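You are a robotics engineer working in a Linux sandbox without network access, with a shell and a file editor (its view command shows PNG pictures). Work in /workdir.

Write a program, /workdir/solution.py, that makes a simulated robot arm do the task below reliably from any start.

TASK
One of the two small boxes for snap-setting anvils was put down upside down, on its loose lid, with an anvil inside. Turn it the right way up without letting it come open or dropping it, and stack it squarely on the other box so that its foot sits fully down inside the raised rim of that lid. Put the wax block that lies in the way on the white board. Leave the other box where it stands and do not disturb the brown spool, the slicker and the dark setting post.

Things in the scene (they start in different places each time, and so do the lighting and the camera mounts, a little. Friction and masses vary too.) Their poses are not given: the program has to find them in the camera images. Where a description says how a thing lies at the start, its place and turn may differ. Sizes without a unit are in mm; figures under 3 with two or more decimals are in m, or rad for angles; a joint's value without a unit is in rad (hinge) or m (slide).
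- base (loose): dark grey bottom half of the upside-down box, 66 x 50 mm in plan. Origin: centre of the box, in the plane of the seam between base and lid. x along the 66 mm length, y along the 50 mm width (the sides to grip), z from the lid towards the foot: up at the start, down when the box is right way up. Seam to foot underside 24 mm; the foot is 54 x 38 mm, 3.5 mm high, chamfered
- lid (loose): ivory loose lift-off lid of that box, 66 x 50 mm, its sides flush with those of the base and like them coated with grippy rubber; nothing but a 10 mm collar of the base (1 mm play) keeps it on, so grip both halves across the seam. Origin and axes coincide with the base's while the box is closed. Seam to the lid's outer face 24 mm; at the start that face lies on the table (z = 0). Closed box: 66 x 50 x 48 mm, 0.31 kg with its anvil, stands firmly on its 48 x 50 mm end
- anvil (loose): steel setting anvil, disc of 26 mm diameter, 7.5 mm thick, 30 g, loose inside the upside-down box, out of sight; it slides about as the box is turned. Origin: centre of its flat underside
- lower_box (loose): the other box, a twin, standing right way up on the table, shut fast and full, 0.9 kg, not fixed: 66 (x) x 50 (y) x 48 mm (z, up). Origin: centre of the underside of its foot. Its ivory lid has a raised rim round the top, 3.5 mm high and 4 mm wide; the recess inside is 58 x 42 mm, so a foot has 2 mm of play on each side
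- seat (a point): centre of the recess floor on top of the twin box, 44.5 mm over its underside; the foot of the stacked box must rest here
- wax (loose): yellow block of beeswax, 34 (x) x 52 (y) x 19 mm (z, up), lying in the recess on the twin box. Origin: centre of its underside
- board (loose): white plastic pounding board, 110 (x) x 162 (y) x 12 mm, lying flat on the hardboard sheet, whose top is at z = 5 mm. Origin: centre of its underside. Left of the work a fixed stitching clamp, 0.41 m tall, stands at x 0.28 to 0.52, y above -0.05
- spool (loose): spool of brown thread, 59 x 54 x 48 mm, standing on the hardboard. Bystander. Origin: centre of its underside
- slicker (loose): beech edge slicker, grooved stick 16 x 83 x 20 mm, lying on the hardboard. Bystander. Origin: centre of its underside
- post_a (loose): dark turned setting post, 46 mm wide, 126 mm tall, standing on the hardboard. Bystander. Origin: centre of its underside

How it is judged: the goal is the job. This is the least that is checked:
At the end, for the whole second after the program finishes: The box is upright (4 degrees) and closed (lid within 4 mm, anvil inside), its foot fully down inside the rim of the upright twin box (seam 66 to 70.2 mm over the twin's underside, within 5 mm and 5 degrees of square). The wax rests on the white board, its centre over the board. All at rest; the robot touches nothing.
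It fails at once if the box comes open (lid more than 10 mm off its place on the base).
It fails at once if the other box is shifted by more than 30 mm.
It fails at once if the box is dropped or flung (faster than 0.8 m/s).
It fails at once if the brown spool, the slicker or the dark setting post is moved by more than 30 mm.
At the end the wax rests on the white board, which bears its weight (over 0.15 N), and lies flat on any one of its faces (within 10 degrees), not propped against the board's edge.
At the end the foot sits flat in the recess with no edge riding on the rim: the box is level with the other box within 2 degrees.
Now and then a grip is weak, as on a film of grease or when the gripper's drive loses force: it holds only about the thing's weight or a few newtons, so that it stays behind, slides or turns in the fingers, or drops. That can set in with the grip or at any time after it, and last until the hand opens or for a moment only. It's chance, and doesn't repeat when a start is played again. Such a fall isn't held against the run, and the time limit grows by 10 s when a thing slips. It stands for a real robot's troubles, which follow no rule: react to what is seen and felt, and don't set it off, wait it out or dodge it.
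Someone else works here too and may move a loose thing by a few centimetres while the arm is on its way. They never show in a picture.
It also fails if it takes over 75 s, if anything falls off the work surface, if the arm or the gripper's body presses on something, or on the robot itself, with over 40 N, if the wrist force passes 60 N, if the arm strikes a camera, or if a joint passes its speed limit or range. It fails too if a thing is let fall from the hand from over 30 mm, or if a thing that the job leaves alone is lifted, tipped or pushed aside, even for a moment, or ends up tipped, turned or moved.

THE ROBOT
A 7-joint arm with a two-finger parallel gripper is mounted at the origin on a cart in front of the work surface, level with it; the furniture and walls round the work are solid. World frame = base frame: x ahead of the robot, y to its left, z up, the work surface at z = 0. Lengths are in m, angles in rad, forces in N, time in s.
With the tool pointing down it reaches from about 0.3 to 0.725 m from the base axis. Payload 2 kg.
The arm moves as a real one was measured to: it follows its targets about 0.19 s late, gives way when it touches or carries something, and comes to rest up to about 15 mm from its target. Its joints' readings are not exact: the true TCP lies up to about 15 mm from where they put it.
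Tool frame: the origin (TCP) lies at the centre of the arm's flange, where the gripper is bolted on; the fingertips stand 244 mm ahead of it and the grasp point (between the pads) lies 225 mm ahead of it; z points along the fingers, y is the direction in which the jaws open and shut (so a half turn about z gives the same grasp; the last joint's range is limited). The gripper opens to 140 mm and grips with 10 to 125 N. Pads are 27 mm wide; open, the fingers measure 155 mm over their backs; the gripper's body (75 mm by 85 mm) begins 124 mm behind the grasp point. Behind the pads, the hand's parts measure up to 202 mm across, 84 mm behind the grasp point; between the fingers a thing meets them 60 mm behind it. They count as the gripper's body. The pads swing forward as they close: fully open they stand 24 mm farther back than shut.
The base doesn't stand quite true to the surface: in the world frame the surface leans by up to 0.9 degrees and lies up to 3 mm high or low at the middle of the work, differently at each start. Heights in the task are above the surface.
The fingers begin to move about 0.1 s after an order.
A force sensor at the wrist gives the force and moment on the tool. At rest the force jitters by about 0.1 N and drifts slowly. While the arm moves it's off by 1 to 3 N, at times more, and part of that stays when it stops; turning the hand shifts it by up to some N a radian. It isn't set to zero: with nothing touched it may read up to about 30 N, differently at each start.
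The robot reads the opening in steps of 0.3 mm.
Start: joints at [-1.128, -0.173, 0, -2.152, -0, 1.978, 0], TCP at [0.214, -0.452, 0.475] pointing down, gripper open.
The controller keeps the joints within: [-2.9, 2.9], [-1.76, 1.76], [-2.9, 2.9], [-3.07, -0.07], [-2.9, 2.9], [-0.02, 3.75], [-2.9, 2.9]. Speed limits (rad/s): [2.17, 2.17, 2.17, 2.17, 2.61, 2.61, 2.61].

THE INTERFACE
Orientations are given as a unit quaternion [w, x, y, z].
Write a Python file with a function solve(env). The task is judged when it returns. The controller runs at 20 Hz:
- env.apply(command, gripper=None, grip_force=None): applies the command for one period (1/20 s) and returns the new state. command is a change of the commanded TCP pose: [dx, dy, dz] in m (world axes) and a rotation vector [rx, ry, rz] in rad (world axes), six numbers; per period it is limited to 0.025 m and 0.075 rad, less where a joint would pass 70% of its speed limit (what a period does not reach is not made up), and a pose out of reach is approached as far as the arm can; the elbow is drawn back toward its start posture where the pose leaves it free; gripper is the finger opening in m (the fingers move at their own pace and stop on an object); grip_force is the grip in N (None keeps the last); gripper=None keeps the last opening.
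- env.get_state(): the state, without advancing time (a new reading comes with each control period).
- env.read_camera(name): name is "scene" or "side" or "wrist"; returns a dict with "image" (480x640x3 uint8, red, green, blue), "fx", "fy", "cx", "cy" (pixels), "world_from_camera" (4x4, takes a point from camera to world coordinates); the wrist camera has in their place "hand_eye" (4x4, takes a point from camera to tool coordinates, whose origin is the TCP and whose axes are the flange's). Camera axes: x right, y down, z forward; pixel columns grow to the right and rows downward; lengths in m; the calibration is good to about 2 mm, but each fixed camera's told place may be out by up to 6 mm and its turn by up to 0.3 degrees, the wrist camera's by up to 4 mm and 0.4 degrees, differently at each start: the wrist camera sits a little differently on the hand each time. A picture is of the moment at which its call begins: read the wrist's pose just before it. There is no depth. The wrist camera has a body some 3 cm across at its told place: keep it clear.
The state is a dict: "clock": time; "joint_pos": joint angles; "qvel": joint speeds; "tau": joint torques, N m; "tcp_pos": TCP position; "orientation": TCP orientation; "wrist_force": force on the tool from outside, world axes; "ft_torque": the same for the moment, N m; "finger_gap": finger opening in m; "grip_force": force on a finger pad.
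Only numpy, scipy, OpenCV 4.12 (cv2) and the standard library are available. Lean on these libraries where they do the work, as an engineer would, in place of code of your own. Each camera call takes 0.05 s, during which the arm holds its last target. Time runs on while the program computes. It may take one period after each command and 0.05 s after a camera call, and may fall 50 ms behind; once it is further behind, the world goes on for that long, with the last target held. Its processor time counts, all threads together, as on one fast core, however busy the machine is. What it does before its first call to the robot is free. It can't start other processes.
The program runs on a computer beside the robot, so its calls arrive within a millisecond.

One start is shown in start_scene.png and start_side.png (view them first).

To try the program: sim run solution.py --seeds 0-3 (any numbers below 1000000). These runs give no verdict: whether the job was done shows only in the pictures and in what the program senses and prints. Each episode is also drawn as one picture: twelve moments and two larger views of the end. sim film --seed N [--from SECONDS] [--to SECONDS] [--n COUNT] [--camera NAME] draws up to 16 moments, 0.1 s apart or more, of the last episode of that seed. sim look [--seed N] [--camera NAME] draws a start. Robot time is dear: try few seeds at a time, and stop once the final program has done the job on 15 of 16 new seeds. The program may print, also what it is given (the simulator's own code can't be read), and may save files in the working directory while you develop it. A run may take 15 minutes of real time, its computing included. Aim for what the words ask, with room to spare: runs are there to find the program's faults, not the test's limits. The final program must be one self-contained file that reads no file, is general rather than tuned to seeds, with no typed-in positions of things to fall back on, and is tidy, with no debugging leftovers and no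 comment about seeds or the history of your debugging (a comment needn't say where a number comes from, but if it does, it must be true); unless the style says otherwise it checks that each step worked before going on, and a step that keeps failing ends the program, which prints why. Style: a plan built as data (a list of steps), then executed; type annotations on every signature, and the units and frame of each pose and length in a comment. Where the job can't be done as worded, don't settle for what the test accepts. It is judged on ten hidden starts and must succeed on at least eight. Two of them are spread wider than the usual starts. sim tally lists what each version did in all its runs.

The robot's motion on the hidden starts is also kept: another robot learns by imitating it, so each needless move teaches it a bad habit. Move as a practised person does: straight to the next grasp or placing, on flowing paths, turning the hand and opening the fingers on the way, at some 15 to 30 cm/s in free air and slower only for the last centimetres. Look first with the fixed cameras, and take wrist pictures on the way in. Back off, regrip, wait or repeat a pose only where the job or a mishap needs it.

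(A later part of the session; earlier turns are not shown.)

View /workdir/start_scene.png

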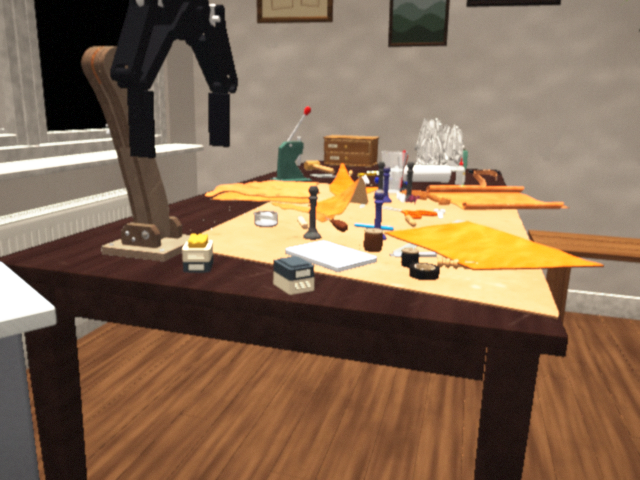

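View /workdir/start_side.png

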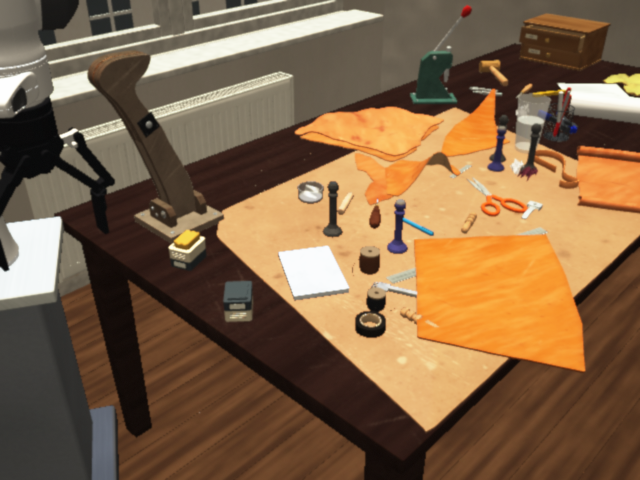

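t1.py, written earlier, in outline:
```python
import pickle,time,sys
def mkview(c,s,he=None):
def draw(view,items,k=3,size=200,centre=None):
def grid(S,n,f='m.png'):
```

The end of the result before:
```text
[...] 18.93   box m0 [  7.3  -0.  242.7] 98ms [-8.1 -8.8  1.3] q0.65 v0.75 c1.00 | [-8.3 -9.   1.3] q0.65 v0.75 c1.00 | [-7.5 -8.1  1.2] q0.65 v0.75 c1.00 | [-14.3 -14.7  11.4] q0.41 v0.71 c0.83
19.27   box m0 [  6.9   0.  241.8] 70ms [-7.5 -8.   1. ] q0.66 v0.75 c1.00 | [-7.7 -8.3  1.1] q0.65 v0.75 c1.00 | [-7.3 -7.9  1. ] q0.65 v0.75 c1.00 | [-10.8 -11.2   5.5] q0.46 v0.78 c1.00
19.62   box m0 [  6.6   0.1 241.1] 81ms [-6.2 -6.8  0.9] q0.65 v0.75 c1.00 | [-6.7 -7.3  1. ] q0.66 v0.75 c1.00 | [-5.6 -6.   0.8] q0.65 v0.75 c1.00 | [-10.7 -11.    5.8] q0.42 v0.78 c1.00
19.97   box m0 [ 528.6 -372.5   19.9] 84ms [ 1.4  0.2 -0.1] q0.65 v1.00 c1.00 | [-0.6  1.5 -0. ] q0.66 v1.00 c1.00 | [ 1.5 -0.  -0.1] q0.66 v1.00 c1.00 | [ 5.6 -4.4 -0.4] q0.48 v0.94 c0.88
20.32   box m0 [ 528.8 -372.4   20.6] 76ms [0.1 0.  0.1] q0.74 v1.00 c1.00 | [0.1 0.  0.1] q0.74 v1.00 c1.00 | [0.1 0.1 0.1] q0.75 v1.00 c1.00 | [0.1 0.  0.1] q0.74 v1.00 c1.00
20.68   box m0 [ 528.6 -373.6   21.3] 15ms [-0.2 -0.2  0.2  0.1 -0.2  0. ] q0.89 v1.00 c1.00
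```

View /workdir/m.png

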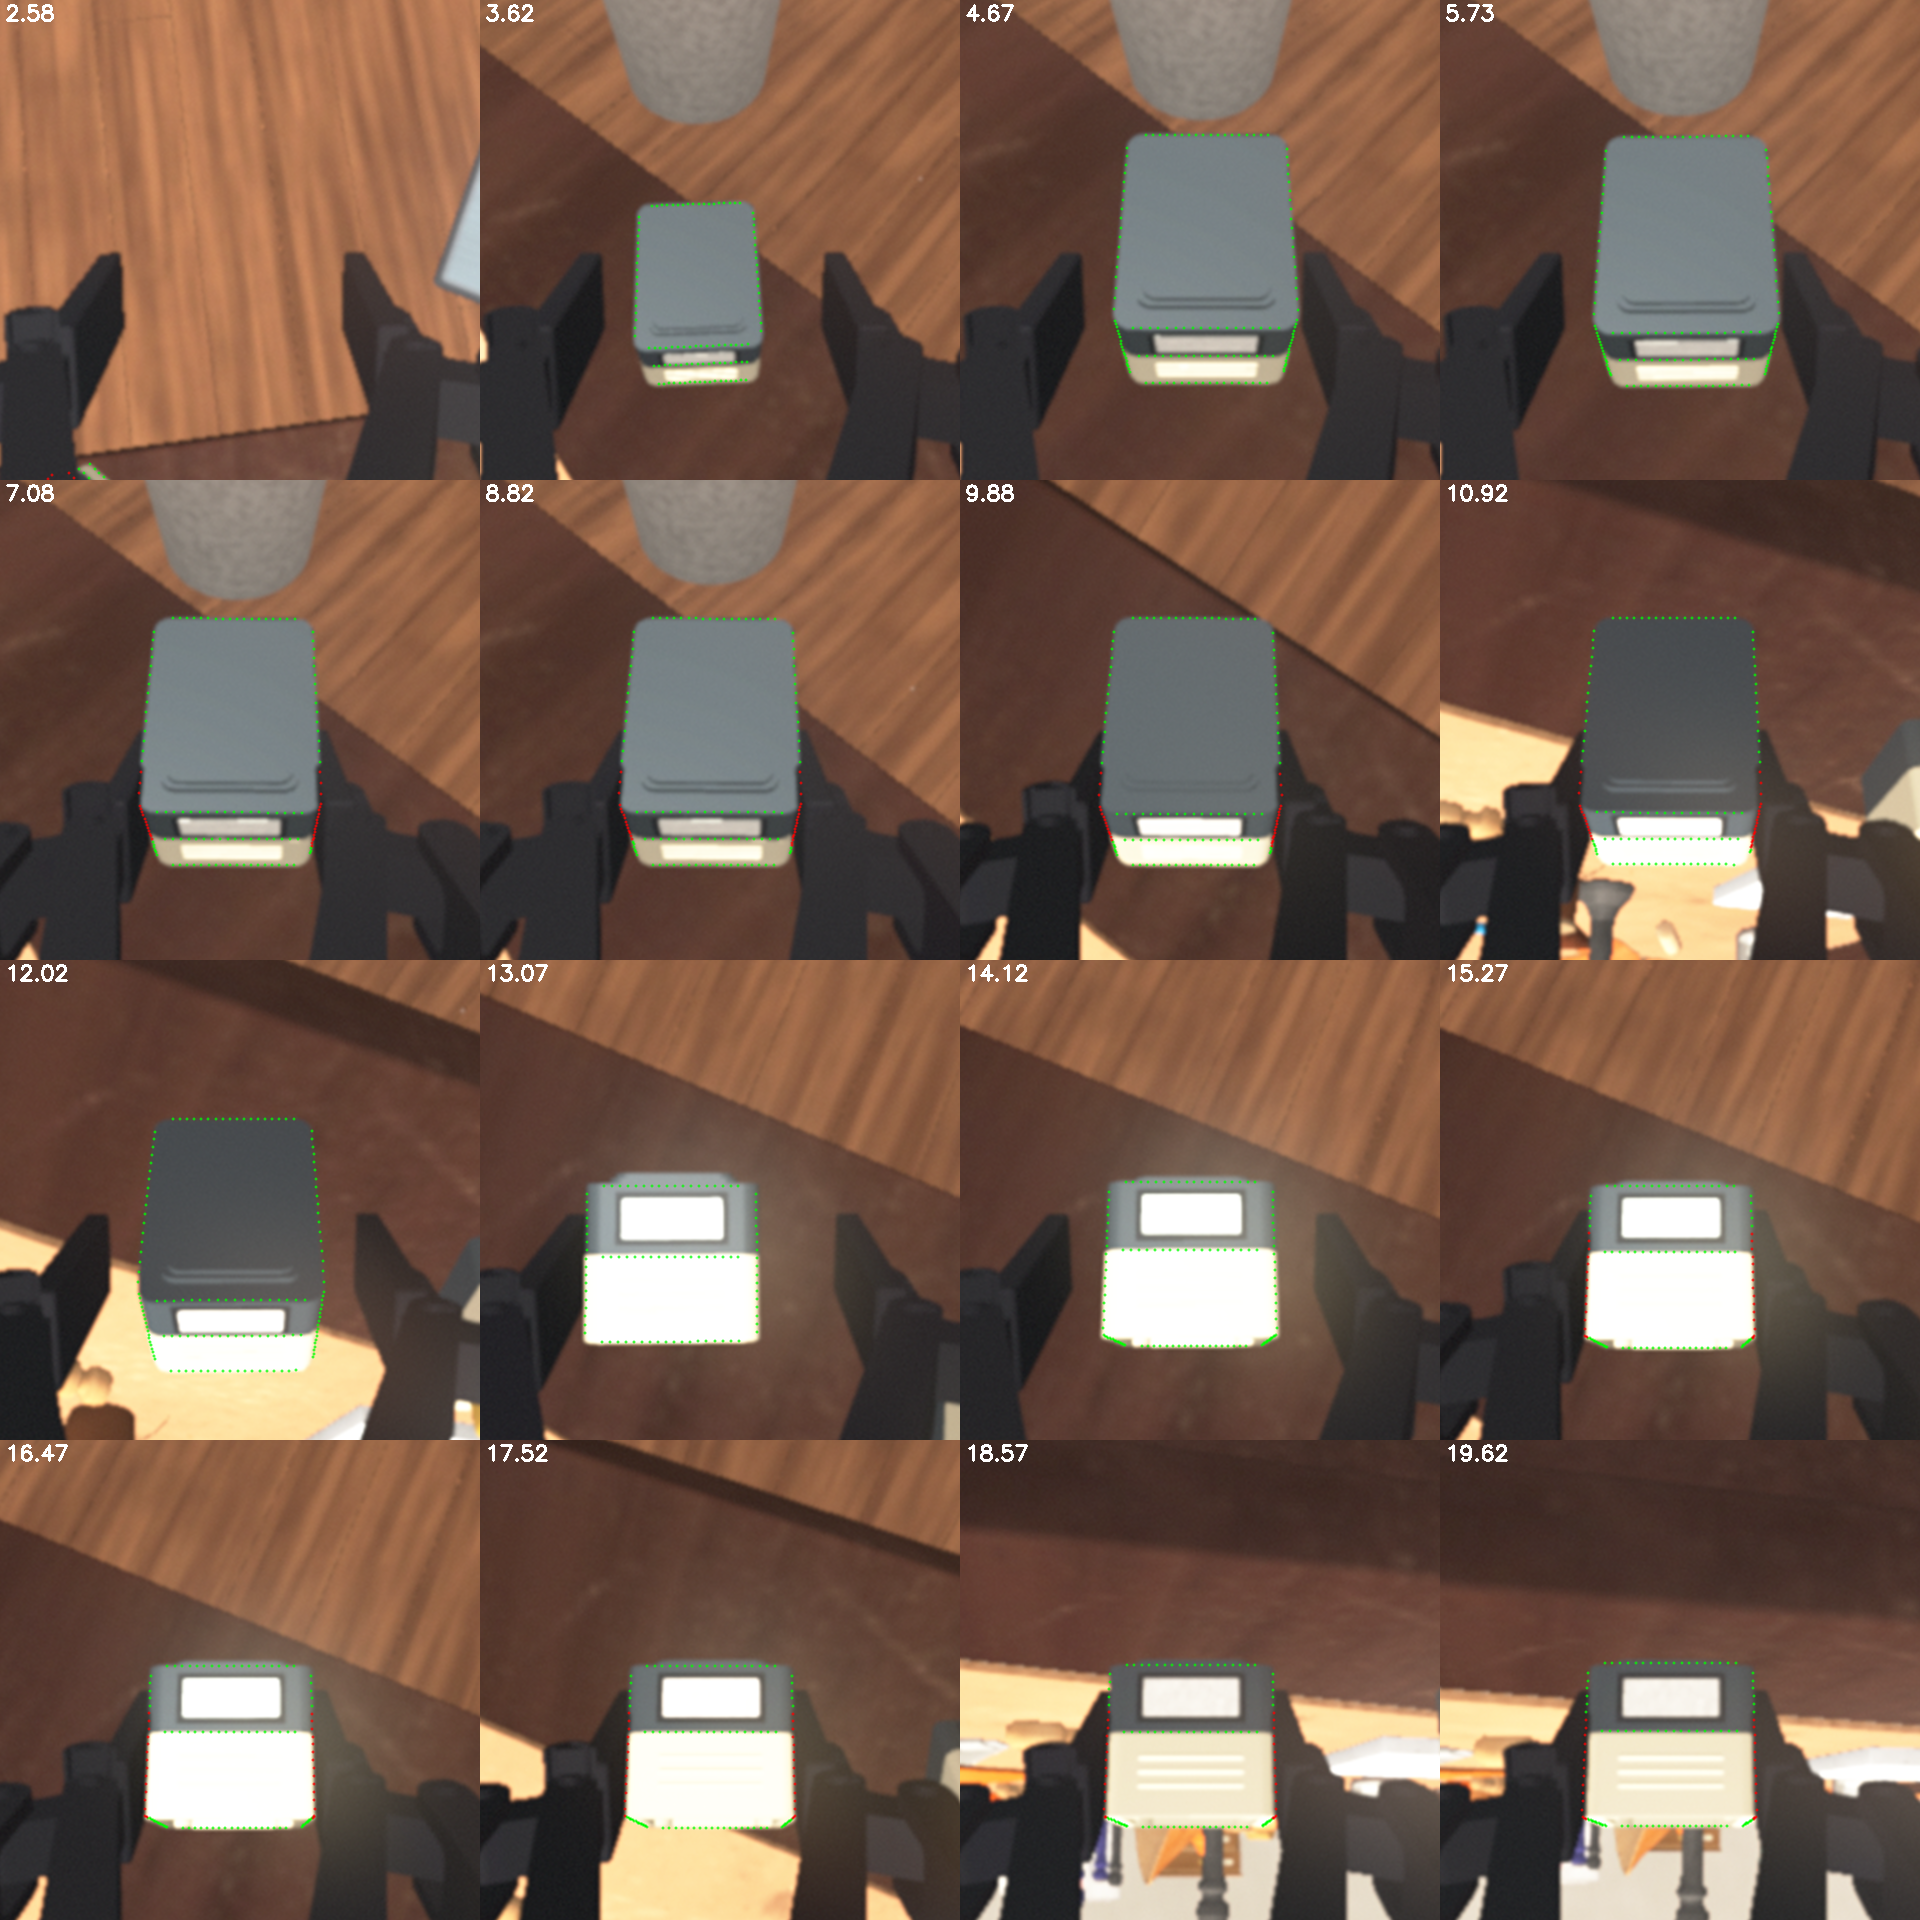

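```bash
cd /workdir; cat > t8.py <<'E'
from t1 import *
log,pics=pickle.load(open('d/p1.pkl','rb'));W=[p for p in pics if p['name']=='wrist'];he=make_pose([-.00065,-.0032,-.0002])@W[0]['hand_eye']
L=pickle.load(open('d/run2.pkl','rb'));items=[]
for i in (14,15,16,17,18,19): items.append((mkview(W[i],W[i]['s'],he),make_pose([.537,-.4385,.029],about('z',73*DEG))))
for u in L['upd']:
    p=L['pics'][u['pic']]
    if u['name']=='box' and u['grip'] is None and (p['t']>32 or 4.5<p['t']<5.5):
        items.append((View(np.load(f"d/im/2_{u['pic']}.npy"),p['lens'],p['pose'],p['tool'],p['blocks']),u['pose'] if p['t']>6 else make_pose([.5365,-.4385,.0285],about('z',73*DEG))))
S=[]
for v,P in items[:22]:
    r=sight(BOX,P,v,P,resting_spread(P,.02,.02),[],(7,5,3,2.5,2.5));P=r.pose;sx=np.sign(carry(np.linalg.inv(P),v.eye)[0]);out=[]
    for ax,val,sg in((1,-.015,-1),(1,.015,1),(2,.004,-1),(2,.017,1)):
        pts=np.tile([sx*.033,0,0],(12,1));pts[:,3-ax]=np.linspace(-.012,.012,12) if ax==2 else np.linspace(.007,.014,12);pts[:,ax]=val
        px=v.project(carry(P,pts));d=v.project(carry(P,pts+sg*.001*np.eye(3)[ax]))-px;n=np.linalg.norm(d,axis=1)
        o,s,g=v.find_edges(px,d/n[:,None],np.tile([IVORY,GREY],(12,1)),3);out.append(val*1e3+sg*np.median(o/n))
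    print('%.2f'%r.quality,np.array(out),'elev %.0f'%(np.arcsin((v.eye-P[:3,3])[2]/np.linalg.norm(v.eye-P[:3,3]))/DEG))
    g=np.stack(np.meshgrid(np.linspace(-.03,.03,480),np.linspace(-.03,.03,480)),-1);S.append(cv2.remap(v.image[...,::-1],v.project(carry(P,np.dstack([g[...,0]*0+sx*.033,g]))).astype('f'),None,cv2.INTER_CUBIC))
grid(S[1::3],4)
E
python3 t8.py
```

View /workdir/m.png

```text
0.91 [-14.12  13.79   4.64  15.78] elev 40
0.89 [-14.19  13.83   4.6   15.88] elev 42
0.90 [-14.18  13.92   4.53  15.95] elev 42
0.92 [-14.21  13.95   4.6   15.94] elev 38
0.93 [-14.15  14.03   4.6   15.94] elev 39
0.89 [-14.01  14.02   4.65  15.81] elev 47
0.88 [-14.19  14.05   4.5   14.66] elev 61
0.87 [-14.2   14.09   4.25  14.97] elev 61
0.88 [-14.19  14.1    4.07  15.43] elev 61
0.89 [-14.1   14.13   4.82  16.23] elev 22
0.88 [-14.12  14.08   4.97  16.23] elev 23
0.87 [-14.1   13.99   4.98  16.24] elev 28
0.88 [-14.18  13.98   4.9   16.24] elev 25
0.89 [-14.18  13.97   5.    16.26] elev 24
0.89 [-14.19  13.9    4.95  16.41] elev 26
0.92 [-14.19  13.86   4.76  16.48] elev 34
0.89 [-14.09  14.06   4.87  16.29] elev 29
0.90 [-14.09  14.03   4.78  16.31] elev 29
0.92 [-14.13  14.08   5.15  16.13] elev 32
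0.90 [-14.11  14.     4.83  16.19] elev 30
0.91 [-14.08  14.04   4.8   16.13] elev 32
0.94 [-14.08  14.     4.99  16.17] elev 38
```

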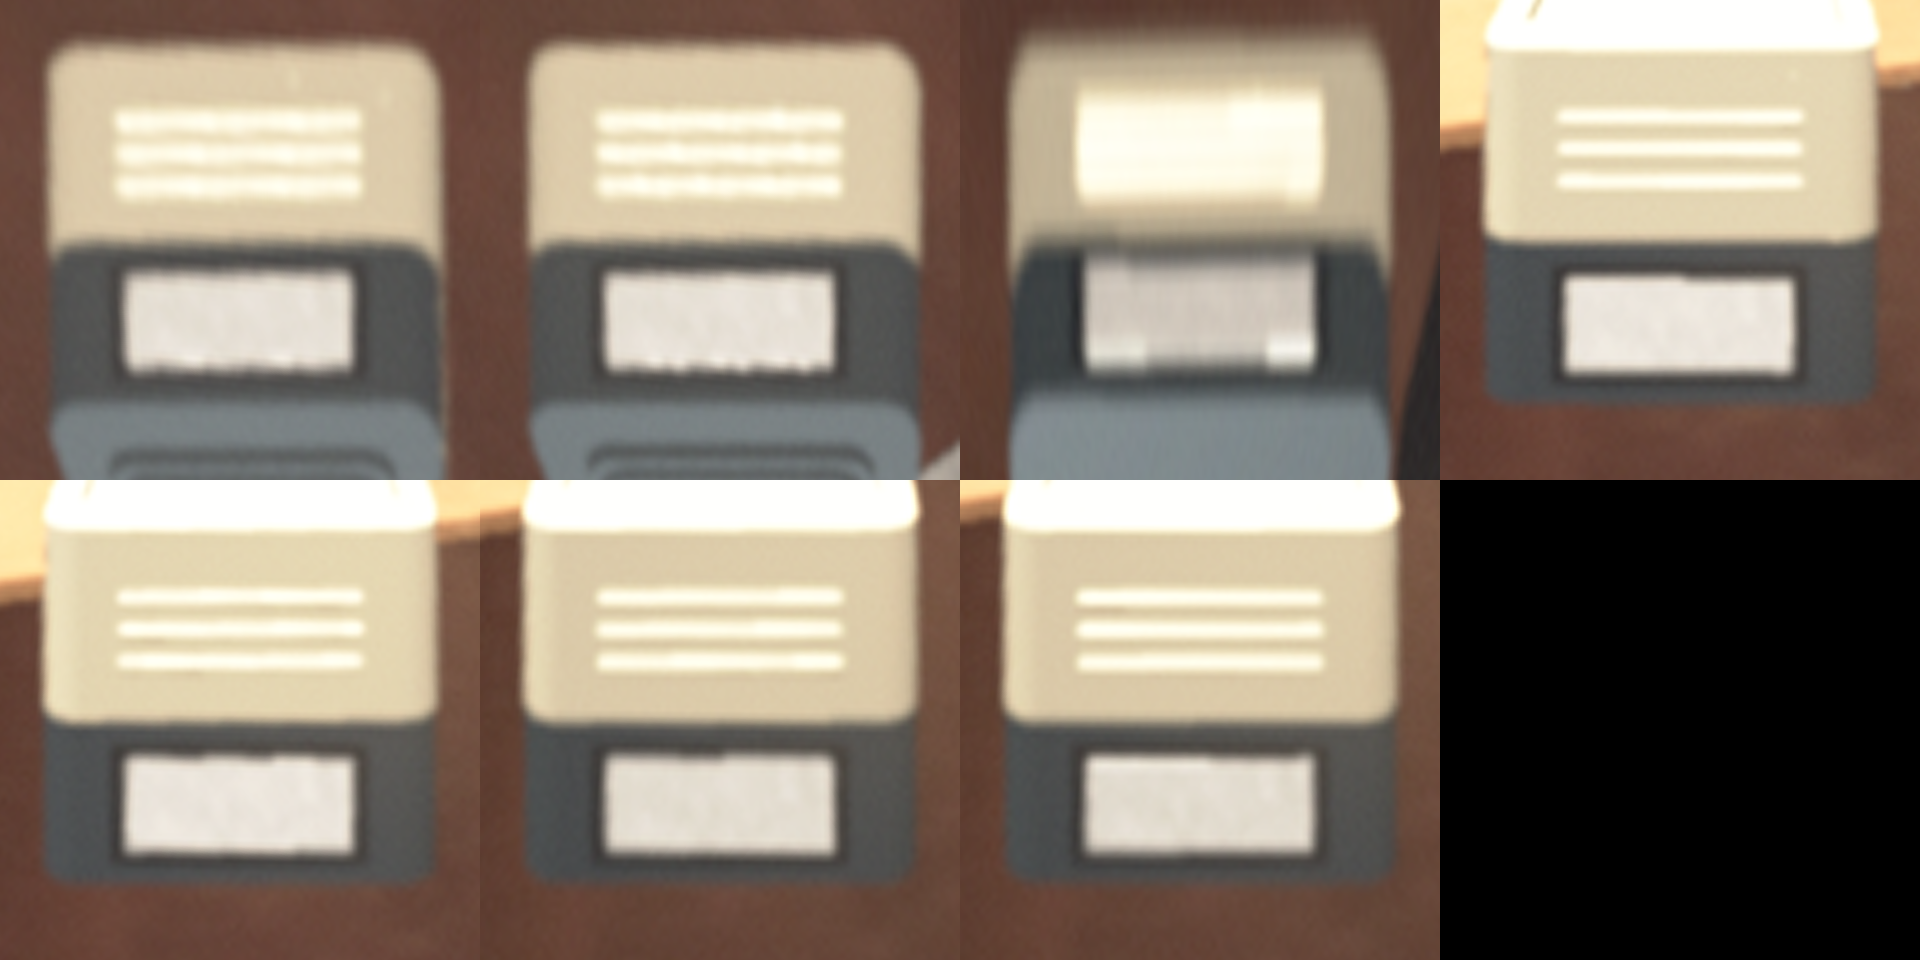

